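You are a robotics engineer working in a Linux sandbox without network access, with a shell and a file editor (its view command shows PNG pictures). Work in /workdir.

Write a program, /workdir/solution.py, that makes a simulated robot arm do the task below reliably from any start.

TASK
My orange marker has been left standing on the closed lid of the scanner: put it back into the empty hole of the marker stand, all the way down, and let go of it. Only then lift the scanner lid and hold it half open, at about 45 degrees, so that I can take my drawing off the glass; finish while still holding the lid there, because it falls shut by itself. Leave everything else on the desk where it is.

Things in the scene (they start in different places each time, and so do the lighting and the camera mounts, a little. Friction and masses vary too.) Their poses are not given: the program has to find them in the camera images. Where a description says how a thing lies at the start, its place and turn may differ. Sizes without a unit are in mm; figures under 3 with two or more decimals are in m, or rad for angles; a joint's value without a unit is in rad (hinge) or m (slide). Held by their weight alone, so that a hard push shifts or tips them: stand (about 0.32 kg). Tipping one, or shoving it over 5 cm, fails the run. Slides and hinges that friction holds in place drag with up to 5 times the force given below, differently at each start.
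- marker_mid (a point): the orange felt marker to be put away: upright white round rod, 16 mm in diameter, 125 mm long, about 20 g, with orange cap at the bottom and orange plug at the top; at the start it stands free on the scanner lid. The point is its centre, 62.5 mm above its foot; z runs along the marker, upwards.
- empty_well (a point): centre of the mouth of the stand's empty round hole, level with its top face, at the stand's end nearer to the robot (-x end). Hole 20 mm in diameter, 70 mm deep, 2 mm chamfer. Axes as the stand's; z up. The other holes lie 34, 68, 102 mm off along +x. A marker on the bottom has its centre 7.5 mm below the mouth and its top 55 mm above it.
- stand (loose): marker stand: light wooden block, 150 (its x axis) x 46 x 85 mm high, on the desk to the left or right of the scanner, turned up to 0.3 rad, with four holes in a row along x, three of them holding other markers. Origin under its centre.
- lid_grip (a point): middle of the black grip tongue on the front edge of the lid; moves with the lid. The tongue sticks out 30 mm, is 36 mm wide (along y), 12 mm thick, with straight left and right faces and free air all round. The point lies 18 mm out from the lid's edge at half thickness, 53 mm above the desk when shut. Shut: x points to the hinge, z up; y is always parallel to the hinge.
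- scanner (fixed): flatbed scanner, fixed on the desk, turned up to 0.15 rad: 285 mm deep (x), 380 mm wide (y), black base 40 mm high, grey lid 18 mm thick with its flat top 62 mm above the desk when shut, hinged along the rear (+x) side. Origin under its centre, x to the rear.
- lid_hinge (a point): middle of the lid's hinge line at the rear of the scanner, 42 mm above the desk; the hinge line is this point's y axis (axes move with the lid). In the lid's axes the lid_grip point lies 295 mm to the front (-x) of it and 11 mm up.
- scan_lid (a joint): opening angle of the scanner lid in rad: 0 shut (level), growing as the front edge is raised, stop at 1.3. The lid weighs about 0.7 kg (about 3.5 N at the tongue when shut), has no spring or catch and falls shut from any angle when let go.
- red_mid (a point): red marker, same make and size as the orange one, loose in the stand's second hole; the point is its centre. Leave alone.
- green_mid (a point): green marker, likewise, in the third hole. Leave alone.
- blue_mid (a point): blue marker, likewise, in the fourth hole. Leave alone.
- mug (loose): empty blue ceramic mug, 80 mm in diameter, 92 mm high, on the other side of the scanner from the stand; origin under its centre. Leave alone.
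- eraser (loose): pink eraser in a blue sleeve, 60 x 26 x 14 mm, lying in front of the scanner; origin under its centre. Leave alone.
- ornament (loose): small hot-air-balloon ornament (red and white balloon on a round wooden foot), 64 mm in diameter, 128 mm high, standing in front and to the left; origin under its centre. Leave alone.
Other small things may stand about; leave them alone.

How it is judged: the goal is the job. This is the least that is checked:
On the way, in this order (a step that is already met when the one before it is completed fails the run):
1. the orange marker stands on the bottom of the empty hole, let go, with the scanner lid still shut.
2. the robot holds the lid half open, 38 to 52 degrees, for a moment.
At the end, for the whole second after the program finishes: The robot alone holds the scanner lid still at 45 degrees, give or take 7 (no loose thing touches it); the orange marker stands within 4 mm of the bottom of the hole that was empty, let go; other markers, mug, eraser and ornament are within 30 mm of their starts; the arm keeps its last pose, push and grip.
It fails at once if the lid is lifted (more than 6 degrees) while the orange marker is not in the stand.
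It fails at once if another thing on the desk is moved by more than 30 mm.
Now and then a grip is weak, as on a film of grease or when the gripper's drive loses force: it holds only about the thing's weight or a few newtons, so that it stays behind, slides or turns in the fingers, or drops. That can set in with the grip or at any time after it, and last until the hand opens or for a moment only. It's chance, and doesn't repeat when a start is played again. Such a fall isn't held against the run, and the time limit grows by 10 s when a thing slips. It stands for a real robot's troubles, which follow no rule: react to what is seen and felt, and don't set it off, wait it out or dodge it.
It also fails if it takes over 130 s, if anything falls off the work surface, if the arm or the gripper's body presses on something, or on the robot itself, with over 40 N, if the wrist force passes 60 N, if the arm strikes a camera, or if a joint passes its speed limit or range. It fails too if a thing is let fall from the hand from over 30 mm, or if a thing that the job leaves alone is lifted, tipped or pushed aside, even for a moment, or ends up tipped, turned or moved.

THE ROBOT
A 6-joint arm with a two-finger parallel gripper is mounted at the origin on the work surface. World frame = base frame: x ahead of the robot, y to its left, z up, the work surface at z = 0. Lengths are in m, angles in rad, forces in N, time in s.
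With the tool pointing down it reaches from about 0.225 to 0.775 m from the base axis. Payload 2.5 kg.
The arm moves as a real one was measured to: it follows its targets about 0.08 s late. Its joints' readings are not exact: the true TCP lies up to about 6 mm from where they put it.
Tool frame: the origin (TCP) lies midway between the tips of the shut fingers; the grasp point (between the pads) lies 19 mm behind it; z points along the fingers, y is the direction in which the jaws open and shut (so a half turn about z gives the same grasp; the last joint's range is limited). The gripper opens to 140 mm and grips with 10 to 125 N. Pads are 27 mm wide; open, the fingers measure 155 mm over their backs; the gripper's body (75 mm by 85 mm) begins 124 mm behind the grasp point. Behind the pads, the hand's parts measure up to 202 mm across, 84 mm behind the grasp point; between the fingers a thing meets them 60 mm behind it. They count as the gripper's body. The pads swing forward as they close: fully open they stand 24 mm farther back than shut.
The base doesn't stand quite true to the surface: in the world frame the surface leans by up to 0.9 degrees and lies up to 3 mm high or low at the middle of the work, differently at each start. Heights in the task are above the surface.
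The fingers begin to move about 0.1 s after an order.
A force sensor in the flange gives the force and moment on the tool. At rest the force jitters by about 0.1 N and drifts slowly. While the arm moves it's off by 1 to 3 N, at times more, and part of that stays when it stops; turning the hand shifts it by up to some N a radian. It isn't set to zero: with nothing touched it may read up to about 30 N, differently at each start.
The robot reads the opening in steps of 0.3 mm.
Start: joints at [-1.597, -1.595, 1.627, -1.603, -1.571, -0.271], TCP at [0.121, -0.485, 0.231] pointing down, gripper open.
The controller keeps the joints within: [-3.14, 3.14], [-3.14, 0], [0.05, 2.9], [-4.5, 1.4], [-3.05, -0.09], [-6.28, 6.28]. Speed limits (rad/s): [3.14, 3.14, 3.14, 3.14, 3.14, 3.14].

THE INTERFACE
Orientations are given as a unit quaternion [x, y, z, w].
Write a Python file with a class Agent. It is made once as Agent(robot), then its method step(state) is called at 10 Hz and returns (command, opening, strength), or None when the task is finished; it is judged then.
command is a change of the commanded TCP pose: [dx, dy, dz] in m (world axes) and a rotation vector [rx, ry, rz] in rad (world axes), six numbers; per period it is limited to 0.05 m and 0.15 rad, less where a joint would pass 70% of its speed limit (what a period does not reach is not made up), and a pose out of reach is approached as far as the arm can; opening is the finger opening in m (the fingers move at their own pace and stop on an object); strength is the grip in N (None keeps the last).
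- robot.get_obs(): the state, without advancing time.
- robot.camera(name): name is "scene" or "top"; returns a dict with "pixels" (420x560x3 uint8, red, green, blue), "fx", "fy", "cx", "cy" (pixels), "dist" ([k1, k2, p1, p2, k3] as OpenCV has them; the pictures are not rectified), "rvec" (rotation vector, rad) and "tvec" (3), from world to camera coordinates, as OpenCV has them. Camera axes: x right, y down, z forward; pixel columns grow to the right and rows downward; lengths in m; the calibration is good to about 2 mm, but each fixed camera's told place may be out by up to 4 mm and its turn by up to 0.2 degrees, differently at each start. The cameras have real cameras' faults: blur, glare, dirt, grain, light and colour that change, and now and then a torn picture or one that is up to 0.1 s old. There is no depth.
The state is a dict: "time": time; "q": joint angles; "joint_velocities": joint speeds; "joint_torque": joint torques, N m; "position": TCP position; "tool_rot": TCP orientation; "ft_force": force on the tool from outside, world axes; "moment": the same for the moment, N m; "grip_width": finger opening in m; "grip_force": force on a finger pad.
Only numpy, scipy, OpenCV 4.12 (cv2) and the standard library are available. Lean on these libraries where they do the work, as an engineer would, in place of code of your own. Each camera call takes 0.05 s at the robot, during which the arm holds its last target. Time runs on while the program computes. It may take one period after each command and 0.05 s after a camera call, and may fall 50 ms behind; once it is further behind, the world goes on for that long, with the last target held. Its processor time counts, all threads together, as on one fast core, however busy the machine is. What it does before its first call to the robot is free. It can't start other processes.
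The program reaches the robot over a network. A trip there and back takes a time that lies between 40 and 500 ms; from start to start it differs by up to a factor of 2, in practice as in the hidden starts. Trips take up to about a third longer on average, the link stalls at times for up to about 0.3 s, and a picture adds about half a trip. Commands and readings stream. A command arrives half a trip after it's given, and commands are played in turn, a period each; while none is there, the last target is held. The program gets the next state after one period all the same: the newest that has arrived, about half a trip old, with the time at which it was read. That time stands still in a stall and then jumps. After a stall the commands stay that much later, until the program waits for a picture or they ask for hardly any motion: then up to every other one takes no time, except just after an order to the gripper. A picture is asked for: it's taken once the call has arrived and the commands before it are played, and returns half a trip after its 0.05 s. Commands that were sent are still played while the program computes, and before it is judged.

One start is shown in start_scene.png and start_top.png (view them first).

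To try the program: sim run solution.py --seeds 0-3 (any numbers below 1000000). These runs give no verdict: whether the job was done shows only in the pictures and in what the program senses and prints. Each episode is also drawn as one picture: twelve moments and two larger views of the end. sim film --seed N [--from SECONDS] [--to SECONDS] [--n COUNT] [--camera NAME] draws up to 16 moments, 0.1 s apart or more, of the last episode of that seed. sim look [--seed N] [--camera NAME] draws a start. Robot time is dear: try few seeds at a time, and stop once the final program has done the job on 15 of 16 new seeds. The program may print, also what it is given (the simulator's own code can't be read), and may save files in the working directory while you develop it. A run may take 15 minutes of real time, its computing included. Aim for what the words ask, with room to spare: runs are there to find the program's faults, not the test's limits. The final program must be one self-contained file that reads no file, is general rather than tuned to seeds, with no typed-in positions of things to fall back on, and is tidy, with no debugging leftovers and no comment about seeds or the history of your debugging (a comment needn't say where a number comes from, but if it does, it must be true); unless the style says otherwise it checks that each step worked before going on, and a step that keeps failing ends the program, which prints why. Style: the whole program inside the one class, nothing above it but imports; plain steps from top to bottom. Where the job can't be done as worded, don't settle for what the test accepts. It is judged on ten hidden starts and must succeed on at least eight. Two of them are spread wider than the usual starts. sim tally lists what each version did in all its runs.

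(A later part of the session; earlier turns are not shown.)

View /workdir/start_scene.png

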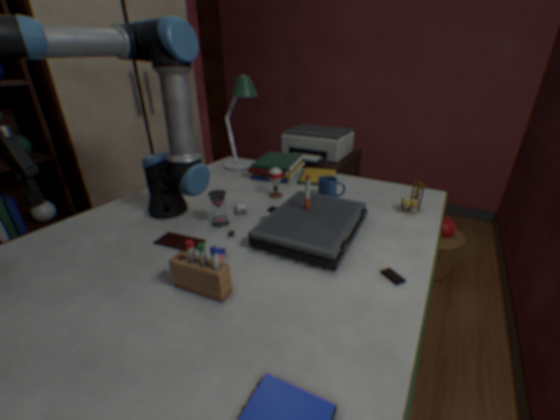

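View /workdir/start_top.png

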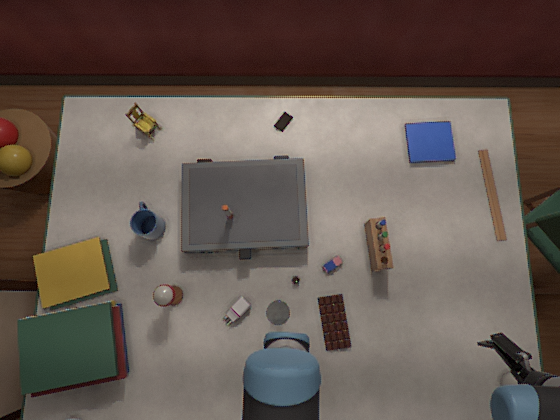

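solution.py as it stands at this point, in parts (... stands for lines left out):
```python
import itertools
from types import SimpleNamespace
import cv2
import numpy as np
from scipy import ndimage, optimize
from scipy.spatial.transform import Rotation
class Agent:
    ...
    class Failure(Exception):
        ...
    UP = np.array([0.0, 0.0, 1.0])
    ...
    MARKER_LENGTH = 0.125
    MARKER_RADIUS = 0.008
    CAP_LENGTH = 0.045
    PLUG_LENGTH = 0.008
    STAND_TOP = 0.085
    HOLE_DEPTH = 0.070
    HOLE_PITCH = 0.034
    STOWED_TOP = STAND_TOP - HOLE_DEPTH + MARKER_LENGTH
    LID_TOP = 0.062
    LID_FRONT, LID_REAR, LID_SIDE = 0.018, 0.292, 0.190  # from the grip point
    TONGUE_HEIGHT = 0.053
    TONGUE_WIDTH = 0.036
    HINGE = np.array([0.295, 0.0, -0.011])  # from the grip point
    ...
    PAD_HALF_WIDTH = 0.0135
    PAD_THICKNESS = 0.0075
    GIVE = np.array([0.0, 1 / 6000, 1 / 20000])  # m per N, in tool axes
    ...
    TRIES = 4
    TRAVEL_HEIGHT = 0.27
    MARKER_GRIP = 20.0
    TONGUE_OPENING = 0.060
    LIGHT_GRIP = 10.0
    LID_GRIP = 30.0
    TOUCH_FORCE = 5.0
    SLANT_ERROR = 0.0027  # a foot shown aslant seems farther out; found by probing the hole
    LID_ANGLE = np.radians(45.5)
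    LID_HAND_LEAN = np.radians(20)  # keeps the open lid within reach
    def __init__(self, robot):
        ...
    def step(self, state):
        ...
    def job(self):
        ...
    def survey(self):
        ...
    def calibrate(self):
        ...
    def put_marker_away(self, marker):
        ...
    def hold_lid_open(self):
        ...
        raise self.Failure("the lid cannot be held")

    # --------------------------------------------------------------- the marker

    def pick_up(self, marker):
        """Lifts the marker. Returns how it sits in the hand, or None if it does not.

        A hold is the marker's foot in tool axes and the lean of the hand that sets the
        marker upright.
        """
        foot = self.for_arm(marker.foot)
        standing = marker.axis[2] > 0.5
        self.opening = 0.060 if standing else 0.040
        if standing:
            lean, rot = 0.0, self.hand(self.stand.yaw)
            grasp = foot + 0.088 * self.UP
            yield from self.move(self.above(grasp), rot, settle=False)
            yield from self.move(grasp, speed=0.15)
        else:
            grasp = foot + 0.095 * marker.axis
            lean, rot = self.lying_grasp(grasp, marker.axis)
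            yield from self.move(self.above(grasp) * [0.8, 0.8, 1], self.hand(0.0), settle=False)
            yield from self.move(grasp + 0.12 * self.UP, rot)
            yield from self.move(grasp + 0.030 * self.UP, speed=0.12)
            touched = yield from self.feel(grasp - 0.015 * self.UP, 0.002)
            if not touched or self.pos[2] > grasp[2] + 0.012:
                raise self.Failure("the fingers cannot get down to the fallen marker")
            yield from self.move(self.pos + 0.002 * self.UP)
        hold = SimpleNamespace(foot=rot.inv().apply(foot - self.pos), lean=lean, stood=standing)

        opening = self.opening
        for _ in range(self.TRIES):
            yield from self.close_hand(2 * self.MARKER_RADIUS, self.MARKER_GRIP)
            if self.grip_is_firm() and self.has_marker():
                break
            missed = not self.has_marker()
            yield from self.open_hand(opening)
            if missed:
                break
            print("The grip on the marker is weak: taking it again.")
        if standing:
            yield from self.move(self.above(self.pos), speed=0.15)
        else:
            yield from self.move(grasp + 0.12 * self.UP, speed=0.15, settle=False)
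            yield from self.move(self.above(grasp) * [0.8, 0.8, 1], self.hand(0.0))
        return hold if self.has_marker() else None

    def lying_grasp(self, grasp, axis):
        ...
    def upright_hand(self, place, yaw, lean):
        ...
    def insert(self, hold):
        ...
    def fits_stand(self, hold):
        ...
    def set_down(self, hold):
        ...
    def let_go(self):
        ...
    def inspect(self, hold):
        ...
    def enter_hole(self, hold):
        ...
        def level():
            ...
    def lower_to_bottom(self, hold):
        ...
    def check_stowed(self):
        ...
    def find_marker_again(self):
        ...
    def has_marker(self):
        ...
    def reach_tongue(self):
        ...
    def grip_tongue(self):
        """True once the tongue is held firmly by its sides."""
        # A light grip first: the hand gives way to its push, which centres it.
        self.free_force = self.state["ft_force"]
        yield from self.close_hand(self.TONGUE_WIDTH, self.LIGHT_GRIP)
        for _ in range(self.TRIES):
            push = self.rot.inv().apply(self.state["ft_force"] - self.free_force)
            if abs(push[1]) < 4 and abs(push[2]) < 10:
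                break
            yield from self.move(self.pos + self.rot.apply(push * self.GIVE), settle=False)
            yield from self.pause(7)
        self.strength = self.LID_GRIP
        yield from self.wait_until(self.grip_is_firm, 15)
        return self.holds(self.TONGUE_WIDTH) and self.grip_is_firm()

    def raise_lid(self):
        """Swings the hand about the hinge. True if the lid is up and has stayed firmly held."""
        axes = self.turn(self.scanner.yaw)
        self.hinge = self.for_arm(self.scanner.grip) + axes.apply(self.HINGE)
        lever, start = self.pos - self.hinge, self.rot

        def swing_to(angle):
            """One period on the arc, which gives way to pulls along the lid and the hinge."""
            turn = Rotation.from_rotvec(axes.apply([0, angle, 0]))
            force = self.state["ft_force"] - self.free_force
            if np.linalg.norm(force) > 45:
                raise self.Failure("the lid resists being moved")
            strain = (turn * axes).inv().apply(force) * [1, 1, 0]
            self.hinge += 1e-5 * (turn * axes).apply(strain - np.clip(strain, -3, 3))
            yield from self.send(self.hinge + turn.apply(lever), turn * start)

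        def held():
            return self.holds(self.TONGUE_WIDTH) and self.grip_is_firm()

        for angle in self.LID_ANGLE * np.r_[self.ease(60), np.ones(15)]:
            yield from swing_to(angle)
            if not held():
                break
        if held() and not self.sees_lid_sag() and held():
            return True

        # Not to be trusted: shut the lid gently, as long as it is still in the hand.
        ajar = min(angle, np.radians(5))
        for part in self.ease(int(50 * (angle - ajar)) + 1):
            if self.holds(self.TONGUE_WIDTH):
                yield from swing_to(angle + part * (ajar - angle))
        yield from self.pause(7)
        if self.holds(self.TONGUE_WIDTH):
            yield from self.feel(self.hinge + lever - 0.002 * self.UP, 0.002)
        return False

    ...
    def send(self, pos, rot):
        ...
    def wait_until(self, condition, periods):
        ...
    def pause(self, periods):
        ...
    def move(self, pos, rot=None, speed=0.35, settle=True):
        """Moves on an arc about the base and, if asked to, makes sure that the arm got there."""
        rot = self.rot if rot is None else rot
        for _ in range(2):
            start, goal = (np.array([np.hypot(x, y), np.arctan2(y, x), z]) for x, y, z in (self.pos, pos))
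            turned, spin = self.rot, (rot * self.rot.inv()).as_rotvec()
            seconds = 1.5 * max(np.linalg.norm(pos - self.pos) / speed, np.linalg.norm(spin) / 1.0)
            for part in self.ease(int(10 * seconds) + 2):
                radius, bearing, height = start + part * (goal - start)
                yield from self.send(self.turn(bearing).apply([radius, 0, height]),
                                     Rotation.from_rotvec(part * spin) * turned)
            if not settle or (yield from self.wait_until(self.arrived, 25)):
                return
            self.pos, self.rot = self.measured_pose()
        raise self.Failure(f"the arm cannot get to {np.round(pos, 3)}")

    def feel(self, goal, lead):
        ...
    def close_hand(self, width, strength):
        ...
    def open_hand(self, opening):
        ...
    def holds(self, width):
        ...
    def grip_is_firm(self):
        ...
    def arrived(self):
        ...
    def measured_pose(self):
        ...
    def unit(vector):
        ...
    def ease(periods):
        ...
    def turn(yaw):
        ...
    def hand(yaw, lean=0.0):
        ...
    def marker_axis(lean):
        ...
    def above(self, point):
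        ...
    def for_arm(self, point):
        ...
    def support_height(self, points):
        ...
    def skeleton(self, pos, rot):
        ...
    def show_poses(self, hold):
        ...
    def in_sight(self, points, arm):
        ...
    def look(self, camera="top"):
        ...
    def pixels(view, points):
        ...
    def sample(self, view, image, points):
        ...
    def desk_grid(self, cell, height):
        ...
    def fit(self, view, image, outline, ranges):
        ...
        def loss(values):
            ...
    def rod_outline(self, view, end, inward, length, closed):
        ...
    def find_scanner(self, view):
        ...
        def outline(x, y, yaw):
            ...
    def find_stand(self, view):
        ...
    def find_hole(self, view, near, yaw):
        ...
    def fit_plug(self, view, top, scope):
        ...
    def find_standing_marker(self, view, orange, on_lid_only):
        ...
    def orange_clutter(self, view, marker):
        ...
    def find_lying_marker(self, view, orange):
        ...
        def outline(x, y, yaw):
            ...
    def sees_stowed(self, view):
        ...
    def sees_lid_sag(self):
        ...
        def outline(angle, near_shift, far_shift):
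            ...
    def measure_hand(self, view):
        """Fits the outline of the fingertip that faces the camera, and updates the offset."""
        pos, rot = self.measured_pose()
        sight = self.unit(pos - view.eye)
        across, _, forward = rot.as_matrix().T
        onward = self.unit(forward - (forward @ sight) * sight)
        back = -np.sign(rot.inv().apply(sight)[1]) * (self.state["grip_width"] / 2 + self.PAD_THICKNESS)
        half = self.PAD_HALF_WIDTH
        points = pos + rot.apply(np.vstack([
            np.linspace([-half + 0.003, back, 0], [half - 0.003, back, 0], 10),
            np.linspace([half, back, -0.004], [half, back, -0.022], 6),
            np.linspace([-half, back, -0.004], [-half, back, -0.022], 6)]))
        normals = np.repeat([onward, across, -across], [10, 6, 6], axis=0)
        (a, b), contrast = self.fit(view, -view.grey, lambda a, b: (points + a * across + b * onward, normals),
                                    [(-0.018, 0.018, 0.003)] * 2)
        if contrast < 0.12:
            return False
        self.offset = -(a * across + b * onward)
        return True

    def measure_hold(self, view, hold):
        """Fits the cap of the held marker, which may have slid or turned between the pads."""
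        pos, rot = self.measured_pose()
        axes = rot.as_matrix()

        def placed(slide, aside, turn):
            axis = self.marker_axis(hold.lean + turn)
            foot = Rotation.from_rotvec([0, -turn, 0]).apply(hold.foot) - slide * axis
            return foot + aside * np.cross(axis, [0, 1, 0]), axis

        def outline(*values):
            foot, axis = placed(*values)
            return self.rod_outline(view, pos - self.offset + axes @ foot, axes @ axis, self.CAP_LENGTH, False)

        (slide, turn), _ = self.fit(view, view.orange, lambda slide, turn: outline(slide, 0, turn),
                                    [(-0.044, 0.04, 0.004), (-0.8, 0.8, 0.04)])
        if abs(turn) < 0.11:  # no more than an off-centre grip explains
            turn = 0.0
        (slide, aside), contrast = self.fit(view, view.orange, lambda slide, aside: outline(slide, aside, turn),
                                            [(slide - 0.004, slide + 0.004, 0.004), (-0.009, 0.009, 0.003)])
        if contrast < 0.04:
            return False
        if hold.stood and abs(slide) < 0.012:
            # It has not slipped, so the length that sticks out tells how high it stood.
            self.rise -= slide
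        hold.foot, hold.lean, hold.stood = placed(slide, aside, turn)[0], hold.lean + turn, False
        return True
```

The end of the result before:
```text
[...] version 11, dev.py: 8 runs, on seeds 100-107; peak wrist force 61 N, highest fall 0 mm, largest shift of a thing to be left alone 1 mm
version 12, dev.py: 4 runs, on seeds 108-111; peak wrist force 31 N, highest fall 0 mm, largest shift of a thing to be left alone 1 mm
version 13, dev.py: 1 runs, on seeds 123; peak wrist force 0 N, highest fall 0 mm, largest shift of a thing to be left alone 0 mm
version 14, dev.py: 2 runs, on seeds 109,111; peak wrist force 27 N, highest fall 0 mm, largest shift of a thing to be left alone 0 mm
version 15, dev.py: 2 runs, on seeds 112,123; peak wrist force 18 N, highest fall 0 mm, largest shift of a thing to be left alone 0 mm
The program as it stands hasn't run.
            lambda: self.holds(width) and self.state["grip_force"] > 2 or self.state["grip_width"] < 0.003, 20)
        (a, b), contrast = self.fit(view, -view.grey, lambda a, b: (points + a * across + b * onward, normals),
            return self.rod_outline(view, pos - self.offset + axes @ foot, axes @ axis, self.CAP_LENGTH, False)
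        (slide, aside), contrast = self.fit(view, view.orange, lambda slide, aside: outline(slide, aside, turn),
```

```bash
cd /workdir; python3 - <<'E'
s=open('solution.py').read()
def rep(a,b):
    global s
    assert s.count(a)==1,a
    s=s.replace(a,b)
rep('''        yield from self.wait_until(
            lambda: self.holds(width) and self.state["grip_force"] > 2 or self.state["grip_width"] < 0.003, 20)
''','''        yield from self.wait_until(
            lambda: self.holds(0.0) or (self.holds(width) and self.state["grip_force"] > 2), 20)
''')
rep('''self.fit(view, -view.grey, lambda a, b: (points + a * across + b * onward, normals),
                                    [(-0.018, 0.018, 0.003)] * 2)''','''self.fit(
            view, -view.grey, lambda a, b: (points + a * across + b * onward, normals),
            [(-0.018, 0.018, 0.003)] * 2)''')
rep('''            return self.rod_outline(view, pos - self.offset + axes @ foot, axes @ axis, self.CAP_LENGTH, False)
''','''            seen = pos - self.offset + axes @ foot
            return self.rod_outline(view, seen, axes @ axis, self.CAP_LENGTH, False)
''')
rep('''self.fit(view, view.orange, lambda slide, aside: outline(slide, aside, turn),
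                                            [(slide''','''self.fit(
            view, view.orange, lambda slide, aside: outline(slide, aside, turn),
            [(slide''')
rep('''            yield from self.move(self.above(grasp) * [0.8, 0.8, 1], self.hand(0.0), settle=False)
''','''            turning_place = self.above(0.8 * grasp)  # nearer the base, so surely in reach
            yield from self.move(turning_place, self.hand(0.0), settle=False)
''')
rep("self.move(self.above(grasp) * [0.8, 0.8, 1], self.hand(0.0))","self.move(turning_place, self.hand(0.0))")
rep('''        A hold is the marker's foot in tool axes and the lean of the hand that sets the
        marker upright.
''','''        A hold has the marker's foot in tool axes, the lean of the hand that sets the marker
        upright, and whether it was taken standing and has not been measured since.
''')
rep("        if held() and not self.sees_lid_sag() and held():\n","        if held() and not self.sees_lid_sag() and held():  # looking takes time\n")
open('solution.py','w').write(s)
E
sed -n '420,$p' solution.py; sim run solution.py --seeds 200-207 | tee final1.log | sed 's/(forces smoothed.*limit)//'; sim tally | tail -2
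```

```text
        for _ in range(300):
            here = self.state["position"]
            if self.state["grip_width"] < width - 0.005:  # what was held is gone
                return False
            if (free - self.state["ft_force"]) @ way > self.TOUCH_FORCE:
                yield from self.send(self.pos + ((here - self.pos) @ way - 0.0003) * way, self.rot)
                return True
            if (goal - here) @ way < 0.0006:
                return False
            stride = min(lead - (self.pos - here) @ way, lead / 3, (goal - self.pos) @ way)
            yield from self.send(self.pos + max(stride, 0.0) * way, self.rot)
        raise self.Failure("the arm does not follow its commands")

    def close_hand(self, width, strength):
        """Closes the fingers until they press on a thing of this width, or meet."""
        self.opening, self.strength = 0.0, strength
        yield from self.wait_until(
            lambda: self.holds(0.0) or (self.holds(width) and self.state["grip_force"] > 2), 20)
        yield from self.pause(3)

    def open_hand(self, opening):
        self.opening = opening
        if not (yield from self.wait_until(lambda: self.state["grip_width"] > opening - 0.004, 30)):
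            raise self.Failure("the fingers do not open")

    def holds(self, width):
        return abs(self.state["grip_width"] - width) < 0.005

    def grip_is_firm(self):
        return self.state["grip_force"] > 0.6 * self.strength

    def arrived(self):
        pos, rot = self.measured_pose()
        return (np.linalg.norm(pos - self.pos) < 0.0005 and (rot * self.rot.inv()).magnitude() < 0.004
                and np.abs(self.state["joint_velocities"]).max() < 0.01)

    def measured_pose(self):
        return np.array(self.state["position"]), Rotation.from_quat(self.state["tool_rot"])

    # ----------------------------------------------------------------- geometry

    @staticmethod
    def unit(vector):
        return vector / np.linalg.norm(vector, axis=-1, keepdims=True)

    @staticmethod
    def ease(periods):
        part = np.arange(1, periods + 1) / periods
        return part * part * (3 - 2 * part)

    @staticmethod
    def turn(yaw):
        return Rotation.from_rotvec([0, 0, yaw])

    @staticmethod
    def hand(yaw, lean=0.0):
        """Pointing down, jaws across the yaw direction, the wrist leaning back against it."""
        return Rotation.from_euler("xyz", [np.pi, -lean, yaw])

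    @staticmethod
    def marker_axis(lean):
        """From foot to top, in tool axes."""
        return np.array([np.sin(lean), 0.0, -np.cos(lean)])

    def above(self, point):
        return np.array([point[0], point[1], self.TRAVEL_HEIGHT])

    def for_arm(self, point):
        """Where the arm has to go to meet a point that the camera has located."""
        sight = point - self.first_view.eye
        return point + self.offset + sight * (self.rise - self.offset[2]) / sight[2]

    def support_height(self, points):
        """The lid's top for points over the lid, else the desk."""
        x, y, _ = self.turn(-self.scanner.yaw).apply(points - self.scanner.grip).T
        return self.LID_TOP * ((x > self.LID_FRONT) & (x < self.LID_REAR) & (abs(y) < self.LID_SIDE))

    def skeleton(self, pos, rot):
        """The bends of a UR5e arm from shoulder to palm; None if the pose is awkward for it."""
        upper, fore, aside = 0.425, 0.3922, 0.1333
        shoulder, tool = 0.1625 * self.UP, rot.apply(self.UP)
        wrist = pos - 0.3434 * tool
        radius = np.hypot(*wrist[:2])
        if radius < 0.2:
            return None
        left = self.turn(np.arctan2(wrist[1], wrist[0]) - np.arcsin(aside / radius)).apply([0, 1, 0])
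        knuckle = wrist + 0.0997 * self.unit(np.cross(left, tool))
        chord = knuckle - aside * left - shoulder
        span = np.linalg.norm(chord)
        if not 0.2 < span < 0.80 or abs(left @ tool) > 0.93:
            return None
        bend = np.arccos((upper ** 2 + span ** 2 - fore ** 2) / (2 * upper * span))
        elbow = shoulder + Rotation.from_rotvec(-bend * left).apply(chord) * upper / span
        return np.array([shoulder + aside * left, elbow + aside * left, elbow,
                         shoulder + chord, knuckle, wrist, pos - 0.14 * tool])

    def show_poses(self, hold):
        """A few poses, best first, in which the camera sees the hole and the side of a finger,
        with the marker if one is held, against plain desk."""
        view, hole = self.first_view, self.stand.hole
        shown = [[0, 0, -0.015], [0, 0, 0.015]]
        if hold:
            shown += [hold.foot + part * self.marker_axis(hold.lean) for part in (-0.01, 0.02, 0.05)]
        patch = np.array([np.add(point, [x, 0, 0]) for point in shown for x in np.linspace(-0.025, 0.025, 5)])
        backdrop = cv2.GaussianBlur(view.rgb, (0, 0), 2)
        to_hole = self.unit(view.eye - hole)
        on_line = hole + to_hole * (self.TRAVEL_HEIGHT - hole[2]) / to_hole[2]

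        options = []
        steps = np.arange(-0.15, 0.151, 0.03)
        for dx, dy, twist in itertools.product(steps, steps, (0.0, -0.4, 0.4)):
            pos = on_line + [dx, dy, 0]
            sight = self.unit(view.eye - pos)
            across = np.array([np.cos(twist), np.sin(twist), 0])
            x = self.unit(across - (across @ sight) * sight)
            z = -self.unit(sight + np.sign(hole[1]) * np.cross(sight, x))
            axes = np.column_stack([x, np.cross(z, x), z])
            colours = self.sample(view, backdrop, patch @ axes.T + pos)
            cost = (1.5 * np.linalg.norm(sight - to_hole) + 0.05 * abs(twist)
                    + 0.6 * np.ptp(colours) + 0.3 * max(0.8 - colours.min(), 0))
            options.append((cost, pos, axes))

        chosen = []
        for _, pos, axes in sorted(options, key=lambda option: option[0]):
            if any(np.linalg.norm(pos - other) < 0.04 for other in chosen):
                continue
            rot = Rotation.from_matrix(axes)
            arm = self.skeleton(pos, rot)
            if (arm is not None and self.in_sight(rot.apply(shown) + pos, arm[:-1])
                    and self.in_sight([hole, hole + 0.055 * self.UP], arm)):
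                chosen.append(pos)
                yield pos, rot
                if len(chosen) == 3:
                    return

    def in_sight(self, points, arm):
        """True if no part of the arm comes between the camera and the points."""
        eye = self.first_view.eye
        body = np.linspace(arm[:-1], arm[1:], 12).reshape(-1, 3) - eye
        sights = self.unit(np.array(points) - eye)
        return np.linalg.norm(np.cross(body[:, None], sights), axis=-1).min() > 0.07

    # ------------------------------------------------------------------- seeing

    def look(self, camera="top"):
        """The median of three pictures, scaled so that the lit desk is white."""
        shots = [self.robot.camera(camera) for _ in range(3)]
        self.state = self.robot.get_obs()
        lens = shots[0]
        matrix = np.array([[lens["fx"], 0, lens["cx"]], [0, lens["fy"], lens["cy"]], [0, 0, 1]])
        axes = Rotation.from_rotvec(np.array(lens["rvec"])).as_matrix()
        view = SimpleNamespace(projection=matrix @ np.c_[axes, lens["tvec"]], eye=-axes.T @ lens["tvec"])
        desk = np.mgrid[0.25:0.85:30j, -0.5:0.5:30j, 0:0:1j].reshape(3, -1).T
        frames = []
        for shot in shots:
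            frame = cv2.undistort(shot["pixels"].astype(np.float32), matrix, np.array(lens["dist"]))
            colours = self.sample(view, frame, desk)
            light = colours.sum(1)
            frames.append(frame / np.maximum(np.median(colours[light >= np.median(light)], axis=0), 1))
        view.rgb = np.median(frames, axis=0)
        red, green, blue = cv2.split(cv2.GaussianBlur(view.rgb, (0, 0), 0.6))
        view.grey = (red + green + blue) / 3
        view.tint = red - (green + blue) / 2  # how orange, in the light that falls on it
        view.orange = view.tint / (3 * view.grey + 0.15)  # how orange, whatever the light
        return view

    @staticmethod
    def pixels(view, points):
        image = points @ view.projection[:, :3].T + view.projection[:, 3]
        return (image[..., :2] / image[..., 2:]).astype(np.float32)

    def sample(self, view, image, points):
        """The image's values at a list or a grid of points in space."""
        where = self.pixels(view, points)
        if where.ndim == 2:
            return self.sample(view, image, points[None])[0]
        return cv2.remap(image, where, None, cv2.INTER_LINEAR, borderMode=cv2.BORDER_REPLICATE)

    def desk_grid(self, cell, height):
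        grid = np.mgrid[0.15:1.05:cell, -0.7:0.7:cell, height:height:1j]
        return np.moveaxis(grid[..., 0], 0, -1)

    def fit(self, view, image, outline, ranges):
        """Places an outline so that the image is highest inside it against outside.

        outline(*values) gives points and outward normals; ranges gives (least, most, step)
        for each value. Returns the values and the contrast.
        """
        def loss(values):
            points, normals = outline(*values)
            inside, outside = self.sample(view, image, np.stack([points - 0.0028 * normals,
                                                                 points + 0.0028 * normals]))
            return float(np.mean(outside - inside))

        start = optimize.brute(loss, [slice(a, b + step / 2, step) for a, b, step in ranges], finish=None)
        steps = np.array(ranges)[:, 2]
        simplex = np.vstack([np.zeros(len(steps)), np.eye(len(steps)) / 2])
        best = optimize.minimize(lambda v: loss(start + v * steps), simplex[0], method="Nelder-Mead",
                                 options={"initial_simplex": simplex, "xatol": 0.02})
        return start + best.x * steps, -best.fun

    def rod_outline(self, view, end, inward, length, closed):
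        """Outline of the piece of marker that runs inward from one of its ends."""
        sight = self.unit(end - view.eye)
        side = self.unit(np.cross(sight, inward))
        along = np.cross(side, sight)
        angles = np.linspace(0, np.pi, 9)[:, None]
        rim = np.cos(angles) * side + np.sin(angles) * np.cross(inward, side) * np.sign(sight @ inward)
        facing = np.cos(angles) * side - np.sin(angles) * along
        stem = end + np.linspace(0, length, 2 + int(length / 0.01))[1:-1, None] * inward
        radius = self.MARKER_RADIUS
        points = [end + radius * rim, stem + radius * side, stem - radius * side]
        normals = [facing, np.tile(side, (len(stem), 1)), np.tile(-side, (len(stem), 1))]
        if closed:
            points.append(end + length * inward - radius * rim)
            normals.append(-facing)
        return np.vstack(points), np.vstack(normals)

    def find_scanner(self, view):
        """Fits the outlines of the lid, its tongue and its hinges. Gives the grip point and yaw."""
        top, rear, side, half = self.LID_TOP, self.LID_REAR, self.LID_SIDE, self.TONGUE_WIDTH / 2
        # Each edge: its two ends, the direction from dark to light, and how many points it gets.
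        edges = [([rear, -0.09, top], [rear, 0.09, top], [1, 0, 0], 20),
                 ([-0.012, -0.013, 0.047], [-0.012, 0.013, 0.047], [-1, 0, 0], 16),
                 ([self.LID_FRONT, -0.013, 0.059], [self.LID_FRONT, 0.013, 0.059], [1, 0, 0], 16)]
        for s in (1, -1):
            edges += [([0.03, s * side, top], [0.28, s * side, top], [0, s, 0], 30),
                      ([-0.008, s * half, 0.055], [0.012, s * half, 0.055], [0, s, 0], 12),
                      ([rear, s * 0.102, top], [rear, s * 0.138, top], [-1, 0, 0], 8),
                      ([rear + 0.01, s * 0.102, top], [rear + 0.01, s * 0.138, top], [1, 0, 0], 8)]
        points = np.vstack([np.linspace(a, b, count) for a, b, _, count in edges])
        normals = np.vstack([np.tile(normal, (count, 1)) for _, _, normal, count in edges])

        def outline(x, y, yaw):
            turn = self.turn(yaw)
            return turn.apply(points) + [x, y, 0], turn.apply(normals)

        cell = 0.004
        grid = self.desk_grid(cell, top)
        shade = self.sample(view, np.log(view.grey + 0.05), grid)
        slopes = cv2.merge([np.tanh(cv2.Sobel(shade, -1, d, 1 - d)) for d in (0, 1)])
        found = []
        for yaw in np.arange(-0.4, 0.41, 0.02):
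            places, facing = outline(0, 0, yaw)
            corner = places[:, :2].min(0)
            cells = np.round((places[:, :2] - corner) / cell).astype(int)
            template = np.zeros((*cells.max(0) + 1, 2), np.float32)
            np.add.at(template, tuple(cells.T), facing[:, :2])
            _, score, _, (j, i) = cv2.minMaxLoc(cv2.matchTemplate(slopes, template, cv2.TM_CCORR))
            found.append((score, *(grid[i, j, :2] - corner), yaw))
        _, x, y, yaw = max(found)
        (x, y, yaw), contrast = self.fit(view, -view.grey, outline, [
            (x - cell, x + cell, cell), (y - cell, y + cell, cell), (yaw - 0.02, yaw + 0.02, 0.02)])
        if contrast < 0.05:
            return None
        return SimpleNamespace(grip=np.array([x, y, self.TONGUE_HEIGHT]), yaw=yaw)

    def find_stand(self, view):
        """Finds a dark hole in a row with a red, a green and a blue marker top."""
        cell = 0.002
        grid = self.desk_grid(cell, self.STAND_TOP)
        red, green, blue = cv2.split(self.sample(view, view.rgb, self.desk_grid(cell, self.STOWED_TOP)))
        light = red + green + blue + 0.5
        looks = [1 - self.sample(view, view.grey, grid), (red - green - abs(green - blue) / 2) / light,
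                 (green - np.maximum(red, blue)) / light, (blue - np.maximum(red, green)) / light]
        spots = []
        for look in looks:
            look = np.maximum(cv2.GaussianBlur(look, (0, 0), 2), 0)
            # Keep small spots that stand out on all sides, and drop edges and stripes.
            beside = [cv2.morphologyEx(look, cv2.MORPH_OPEN, line.astype(np.uint8))
                      for line in (np.ones((17, 1)), np.ones((1, 17)), np.eye(13), np.eye(13)[::-1])]
            spots.append(look - np.max(beside, axis=0))
        found = []
        for yaw in np.arange(-0.7, 0.71, 0.04):
            pitch = self.HOLE_PITCH / cell * np.array([np.sin(yaw), np.cos(yaw)])
            row = np.prod([cv2.warpAffine(spot, np.c_[np.eye(2), -k * pitch], spot.shape[::-1])
                           for k, spot in enumerate(spots)], axis=0)
            _, score, _, (j, i) = cv2.minMaxLoc(row)
            found.append((score, i, j, yaw))
        _, i, j, yaw = max(found)
        return self.find_hole(view, grid[i, j], yaw)

    def find_hole(self, view, near, yaw):
        """Fits the dark mouth of the empty hole. Gives its centre and the stand's yaw."""
        angles = np.linspace(0, 2 * np.pi, 32, endpoint=False)
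        ring = np.c_[np.cos(angles), np.sin(angles), np.zeros(32)]
        shade = np.log(view.rgb[..., :2].mean(2) + 0.2)
        (x, y), contrast = self.fit(view, -shade, lambda x, y: (0.0107 * ring + [x, y, self.STAND_TOP], ring),
                                    [(v - 0.006, v + 0.006, 0.003) for v in near[:2]])
        if contrast < 0.08:
            return None
        return SimpleNamespace(hole=np.array([x, y, self.STAND_TOP]), yaw=yaw)

    def fit_plug(self, view, top, scope):
        """Fits the orange top of an upright marker. Gives its centre and the contrast."""
        (x, y), contrast = self.fit(
            view, view.tint,
            lambda x, y: self.rod_outline(view, np.array([x, y, top[2]]), -self.UP, self.PLUG_LENGTH, True),
            [(v - scope, v + scope, 0.002) for v in top[:2]])
        return np.array([x, y, top[2]]), contrast

    def find_standing_marker(self, view, orange, on_lid_only):
        """Looks for an orange plug with an orange cap under it. Gives the foot and the axis."""
        grid = self.desk_grid(0.003, 0.0)
        grid[..., 2] = self.support_height(grid.reshape(-1, 3)).reshape(grid.shape[:2])
        smooth = cv2.GaussianBlur(orange, (0, 0), 1)
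        plug, cap = (self.sample(view, smooth, grid + height * self.UP) for height in (0.122, 0.012))
        score = plug + 2 * np.minimum(plug, cap)
        if on_lid_only:
            score *= grid[..., 2] > 0
        foot = grid.reshape(-1, 3)[score.argmax()]
        top, contrast = self.fit_plug(view, foot + self.MARKER_LENGTH * self.UP, 0.006)
        if score.max() < 0.06 or contrast < 0.04:
            return None
        return SimpleNamespace(foot=top - self.MARKER_LENGTH * self.UP, axis=self.UP)

    def orange_clutter(self, view, marker):
        """What looks orange in the picture without being the marker."""
        clutter = ndimage.maximum_filter(np.maximum(view.tint, 0), 3)
        foot, top = np.round(self.pixels(view, marker.foot + np.outer([0, self.MARKER_LENGTH], self.UP)))
        return cv2.line(clutter, foot.astype(int).tolist(), top.astype(int).tolist(), 0, 13)

    def find_lying_marker(self, view, orange):
        """Looks for cap, white barrel and plug in a level line. Gives the foot and the axis."""
        grid = self.desk_grid(0.003, self.MARKER_RADIUS).reshape(-1, 3)
        grid[:, 2] += self.support_height(grid)
        smooth = cv2.GaussianBlur(orange, (0, 0), 0.8)
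        # Each place is tried as the marker's middle, at every yaw.
        seen = self.sample(view, ndimage.maximum_filter(smooth, 41), grid.reshape(20, -1, 3)).ravel()
        middles = grid[seen > 0.08][:30000]
        if not len(middles):
            return None
        found = []
        for yaw in np.arange(-np.pi, np.pi, 0.08):
            axis = self.turn(yaw).apply([1, 0, 0])
            spots = np.array([-0.056, -0.041, -0.026, 0.0, 0.02, 0.04, 0.058])[:, None, None]
            tint = self.sample(view, smooth, middles + spots * axis)
            score = np.minimum(tint[:3].min(0), 1.5 * tint[6]) - np.maximum(tint[3:6].max(0), 0)
            found.append((score.max(), *middles[score.argmax()], yaw))
        score, x, y, z, yaw = max(found)
        if score < 0.05:
            return None

        def outline(x, y, yaw):
            axis = self.turn(yaw).apply([1, 0, 0])
            middle, half = np.array([x, y, z]), self.MARKER_LENGTH / 2
            cap = self.rod_outline(view, middle - half * axis, axis, self.CAP_LENGTH, False)
            plug = self.rod_outline(view, middle + half * axis, -axis, self.PLUG_LENGTH, False)
            return np.vstack([cap[0], plug[0]]), np.vstack([cap[1], plug[1]])

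        (x, y, yaw), _ = self.fit(view, view.orange, outline, [
            (x - 0.003, x + 0.003, 0.003), (y - 0.003, y + 0.003, 0.003), (yaw - 0.06, yaw + 0.06, 0.06)])
        axis = self.turn(yaw).apply([1, 0, 0])
        return SimpleNamespace(foot=np.array([x, y, z]) - self.MARKER_LENGTH / 2 * axis, axis=axis)

    def sees_stowed(self, view):
        """True if a top like the red marker's has appeared over the hole that was empty."""
        top = np.array([*self.stand.hole[:2], self.STOWED_TOP])
        red = top + self.turn(self.stand.yaw).apply([self.HOLE_PITCH, 0, 0])
        now, before = (self.fit_plug(v, top, 0.004)[1] / max(self.fit_plug(v, red, 0.004)[1], 0.04)
                       for v in (view, self.first_view))
        return now - before > 0.2

    def sees_lid_sag(self):
        """True if the scene camera clearly sees that the lid has slid down in the fingers.

        Only the slope of the lid's sides counts: where they lie is less sure than that.
        """
        view = self.look("scene")
        axes = self.turn(self.scanner.yaw)
        hinge = self.scanner.grip + axes.apply(self.HINGE)
        side = np.sign(axes.inv().apply(view.eye - hinge)[1]) * self.LID_SIDE
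        near = np.linspace([-0.265, side, 0.002], [-0.10, side, 0.002], 20)
        far = np.linspace([-0.265, -side, 0.020], [-0.03, -side, 0.020], 20)
        normals = np.repeat([-2.5 * self.UP, 2.5 * self.UP], 20, axis=0)  # long, for the blur

        def outline(angle, near_shift, far_shift):
            lid = axes * Rotation.from_rotvec([0, angle, 0])
            points = np.vstack([near + near_shift * self.UP, far + far_shift * self.UP])
            return hinge + lid.apply(points), lid.apply(normals)

        (angle, _, _), contrast = self.fit(view, -view.grey, outline,
                                           [(0.64, 0.88, 0.03), (-0.015, 0.01, 0.005), (-0.015, 0.01, 0.005)])
        return contrast > 0.15 and angle < self.LID_ANGLE - np.radians(4)

    def measure_hand(self, view):
        """Fits the outline of the fingertip that faces the camera, and updates the offset."""
        pos, rot = self.measured_pose()
        sight = self.unit(pos - view.eye)
        across, _, forward = rot.as_matrix().T
        onward = self.unit(forward - (forward @ sight) * sight)
        back = -np.sign(rot.inv().apply(sight)[1]) * (self.state["grip_width"] / 2 + self.PAD_THICKNESS)
        half = self.PAD_HALF_WIDTH
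        points = pos + rot.apply(np.vstack([
            np.linspace([-half + 0.003, back, 0], [half - 0.003, back, 0], 10),
            np.linspace([half, back, -0.004], [half, back, -0.022], 6),
            np.linspace([-half, back, -0.004], [-half, back, -0.022], 6)]))
        normals = np.repeat([onward, across, -across], [10, 6, 6], axis=0)
        (a, b), contrast = self.fit(
            view, -view.grey, lambda a, b: (points + a * across + b * onward, normals),
            [(-0.018, 0.018, 0.003)] * 2)
        if contrast < 0.12:
            return False
        self.offset = -(a * across + b * onward)
        return True

    def measure_hold(self, view, hold):
        """Fits the cap of the held marker, which may have slid or turned between the pads."""
        pos, rot = self.measured_pose()
        axes = rot.as_matrix()

        def placed(slide, aside, turn):
            axis = self.marker_axis(hold.lean + turn)
            foot = Rotation.from_rotvec([0, -turn, 0]).apply(hold.foot) - slide * axis
            return foot + aside * np.cross(axis, [0, 1, 0]), axis

        def outline(*values):
            foot, axis = placed(*values)
            seen = pos - self.offset + axes @ foot
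            return self.rod_outline(view, seen, axes @ axis, self.CAP_LENGTH, False)

        (slide, turn), _ = self.fit(view, view.orange, lambda slide, turn: outline(slide, 0, turn),
                                    [(-0.044, 0.04, 0.004), (-0.8, 0.8, 0.04)])
        if abs(turn) < 0.11:  # no more than an off-centre grip explains
            turn = 0.0
        (slide, aside), contrast = self.fit(
            view, view.orange, lambda slide, aside: outline(slide, aside, turn),
            [(slide - 0.004, slide + 0.004, 0.004), (-0.009, 0.009, 0.003)])
        if contrast < 0.04:
            return False
        if hold.stood and abs(slide) < 0.012:
            # It has not slipped, so the length that sticks out tells how high it stood.
            self.rise -= slide
        hold.foot, hold.lean, hold.stood = placed(slide, aside, turn)[0], hold.lean + turn, False
        return True
seed 200: stopped at 95.95 s: the force at the wrist passed 60 N (95.95 s, 0.97 s of it while the program computed)
  peaks : {'wrist_N': 60.57, 'joint_speed': 0.35}
  printed:
    The lid is not held well: taking it again.
    The lid is not held well: taking it again.
seed 201: ran (63.33 s, 0.86 s of it while the program computed)
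  peaks : {'wrist_N': 20.79, 'joint_speed': 0.34}
  printed:
    Done: the marker is in its hole and the lid is held half open.
seed 202: ran (69.46 s, 1.02 s of it while the program computed)
  peaks : {'wrist_N': 23.94, 'joint_speed': 0.35}
  printed:
    Done: the marker is in its hole and the lid is held half open.
seed 203: ran (88.07 s, 1.21 s of it while the program computed)
  peaks : {'wrist_N': 24.82, 'joint_speed': 0.32}
  printed:
    Done: the marker is in its hole and the lid is held half open.
seed 204: ran (58.83 s, 0.96 s of it while the program computed)
  peaks : {'wrist_N': 15.41, 'joint_speed': 0.35}
  printed:
    Done: the marker is in its hole and the lid is held half open.
seed 205: ran (63.05 s, 1.01 s of it while the program computed)
  peaks : {'wrist_N': 20.71, 'joint_speed': 0.36}
  printed:
    Done: the marker is in its hole and the lid is held half open.
seed 206: ran (65.31 s, 0.9 s of it while the program computed)
  peaks : {'wrist_N': 23.39, 'joint_speed': 0.39}
  printed:
    Done: the marker is in its hole and the lid is held half open.
seed 207: ran (58.78 s, 0.98 s of it while the program computed)
  peaks : {'wrist_N': 19.33, 'joint_speed': 0.33}
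  printed:
    Done: the marker is in its hole and the lid is held half open.
seed 200 drawn, picture: /workdir/pics/film_66_200.png
seed 201 drawn, picture: /workdir/pics/film_66_201.png
seed 202 drawn, picture: /workdir/pics/film_66_202.png
seed 203 drawn, picture: /workdir/pics/film_66_203.png
seed 204 drawn, picture: /workdir/pics/film_66_204.png
seed 205 drawn, picture: /workdir/pics/film_66_205.png
seed 206 drawn, picture: /workdir/pics/film_66_206.png
seed 207 drawn, picture: /workdir/pics/film_66_207.png
8 run
version 15, dev.py: 2 runs, on seeds 112,123; peak wrist force 18 N, highest fall 0 mm, largest shift of a thing to be left alone 0 mm
version 16, solution.py as it stands: 8 runs, on seeds 200-207; peak wrist force 61 N, highest fall 0 mm, largest shift of a thing to be left alone 1 mm
```

View /workdir/pics/film_66_200.png

```bash
cd /workdir; sim film --seed 200 --from 46 --to 96 --n 16; cat > x_stop.py <<'E'
class Agent(Dev):
    def hold_lid_open(s):
        if (yield from s.reach_tongue()):
            r=yield from s.grip_tongue(); s.say('grip',r)
            if r: yield from s.raise_lid()
E
python3 mkdev.py x_stop.py; (sim run dev.py --seeds 200; sim run dev.py --seeds 203) > run.log; cat run.log
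```

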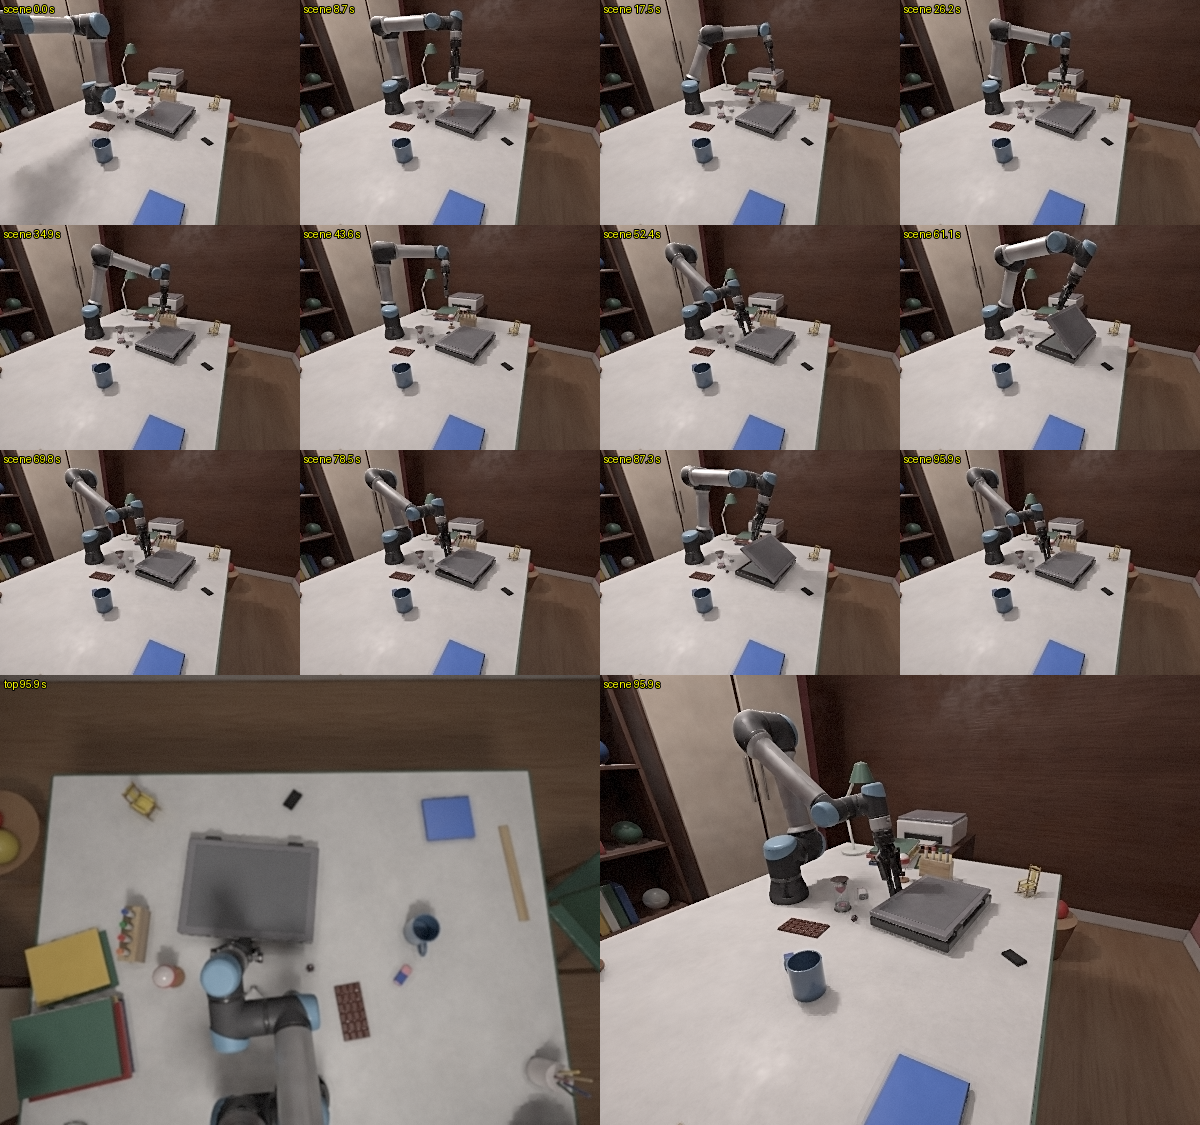

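```text
picture: /workdir/pics/part_0_200.png
seed 200: stopped at 72.98 s: the force at the wrist passed 60 N (72.98 s, 0.87 s of it while the program computed)
  peaks (forces smoothed over 0.04 s; joint_speed as a share of its limit): {'wrist_N': 60.26, 'joint_speed': 0.35}
  printed:
      1.2 find_scanner [ 0.4111  0.1469 -0.0954] 0.29
      1.2 find_hole [0.3906 0.4578] 0.66
      1.2 fit_plug [0.4954 0.0399] 0.33
      7.3 measure_hand [-7.2213  1.9842] 0.71
     11.8 close 0.015 21.1
     17.4 measure_hand [-7.366   2.0328] 0.61
     17.4 measure_hold [ -3.0639 -37.3567] 0.22
     17.4 measure_hold [-3.1613  2.7775] 0.22
     17.4 find_hole [0.3905 0.4578] 0.63
     26.0 feel enter_hole False [0.3943 0.4642 0.16  ] left 0.0 rise 3.2 dt 5.9
     34.5 feel lower_to_bottom False [0.3943 0.4642 0.111 ] left 0.0 rise 3.2 dt 8.5
     38.0 feel lower_to_bottom True [0.3943 0.4642 0.1011] left 10.1 rise 3.2 dt 3.5
     43.4 fit_plug [0.3891 0.456 ] 0.23
     43.4 fit_plug [0.4244 0.4549] 0.25
     43.4 fit_plug [0.3849 0.4543] 0.06
     43.4 fit_plug [0.4242 0.4551] 0.38
     43.4 stowed True [0.27, 0.06]
     52.3 feel reach_tongue False [0.4166 0.1506 0.0383] left 0.0 rise 3.2 dt 5.5
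     53.2 close 0.0356 12.2
     53.6 grip True
     53.6 tongue [ -0.4993   0.0478 -17.8542] [-7.7991  1.9451  8.6183]
     62.4 sees_lid_sag [0.7179 0.0247 0.0053] 0.21
     72.8 feel raise_lid True [0.4157 0.1507 0.0384] left 1.5 rise 3.2 dt 6.0
     72.8 raised False [-29.712    0.544   32.1285]
    Done: the marker is in its hole and the lid is held half open.
    file 91237
seed 200 drawn, picture: /workdir/pics/film_67_200.png
1 run
seed 203: ran (87.78 s, 1.25 s of it while the program computed)
  peaks (forces smoothed over 0.04 s; joint_speed as a share of its limit): {'wrist_N': 24.84, 'joint_speed': 0.32}
  printed:
      1.0 find_scanner [ 0.4673  0.0875 -0.0787] 0.25
      1.0 find_hole [0.4228 0.4529] 0.62
      1.0 fit_plug [ 0.5578 -0.0604] 0.40
      7.1 measure_hand [-3.5305 -3.8648] 0.46
     12.1 close 0.015 21.4
     18.1 measure_hand [-4.1499 -4.4088] 0.47
     18.1 measure_hold [ -8.0073 -13.8723] 0.18
     18.1 measure_hold [-8.0291  1.0062] 0.18
     18.1 find_hole [0.4228 0.4529] 0.44
     24.7 feel enter_hole True [0.427  0.4496 0.1682] left 8.2 rise 8.0 dt 4.0
     26.7 feel enter_hole True [0.4284 0.4548 0.1683] left 6.2 rise 3.2 dt 1.2
     28.7 feel enter_hole True [0.4241 0.4505 0.1684] left 6.1 rise 3.4 dt 1.2
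     30.9 feel enter_hole True [0.43   0.4489 0.1681] left 5.7 rise 3.5 dt 1.4
     33.0 feel enter_hole True [0.4267 0.4481 0.1682] left 6.1 rise 3.1 dt 1.3
     35.0 feel enter_hole True [0.4251 0.4539 0.1684] left 6.2 rise 3.2 dt 1.2
     37.1 feel enter_hole True [0.4309 0.4523 0.1683] left 5.9 rise 3.4 dt 1.3
     39.2 feel enter_hole True [0.4217 0.4529 0.1685] left 6.1 rise 3.4 dt 1.2
     41.5 feel enter_hole True [0.4333 0.4498 0.1684] left 5.9 rise 3.5 dt 1.4
     45.7 measure_hand [-3.4188 -3.434 ] 0.46
     45.7 measure_hold [0.4942 3.8503] 0.18
     45.7 measure_hold [ 0.5533 -0.3819] 0.18
     45.7 find_hole [0.4229 0.4514] 0.44
     53.5 feel enter_hole False [0.427  0.4506 0.1559] left 0.0 rise 3.4 dt 5.1
     60.1 feel lower_to_bottom False [0.427  0.4506 0.1069] left 0.0 rise 3.4 dt 6.6
     62.5 feel lower_to_bottom True [0.427  0.4506 0.0984] left 11.5 rise 3.4 dt 2.4
     67.4 fit_plug [0.4216 0.4514] 0.21
     67.4 fit_plug [0.4567 0.4507] 0.22
     67.4 fit_plug [0.4175 0.4478] 0.07
     67.4 fit_plug [0.457  0.4514] 0.33
     67.4 stowed True [0.25, 0.06]
     75.7 feel reach_tongue False [0.4707 0.0854 0.0385] left 0.0 rise 3.4 dt 4.7
     76.5 close 0.0361 8.8
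     77.7 grip True
     77.7 tongue [ -0.9844  -2.734  -17.1264] [ 4.3178 -0.0551 -4.1879]
     86.3 sees_lid_sag [ 0.7674  0.0117 -0.0043] 0.22
     86.3 raised True [-3.6696  3.5273 -1.5544]
    Done: the marker is in its hole and the lid is held half open.
    file 98528
seed 203 drawn, picture: /workdir/pics/film_68_203.png
1 run
```

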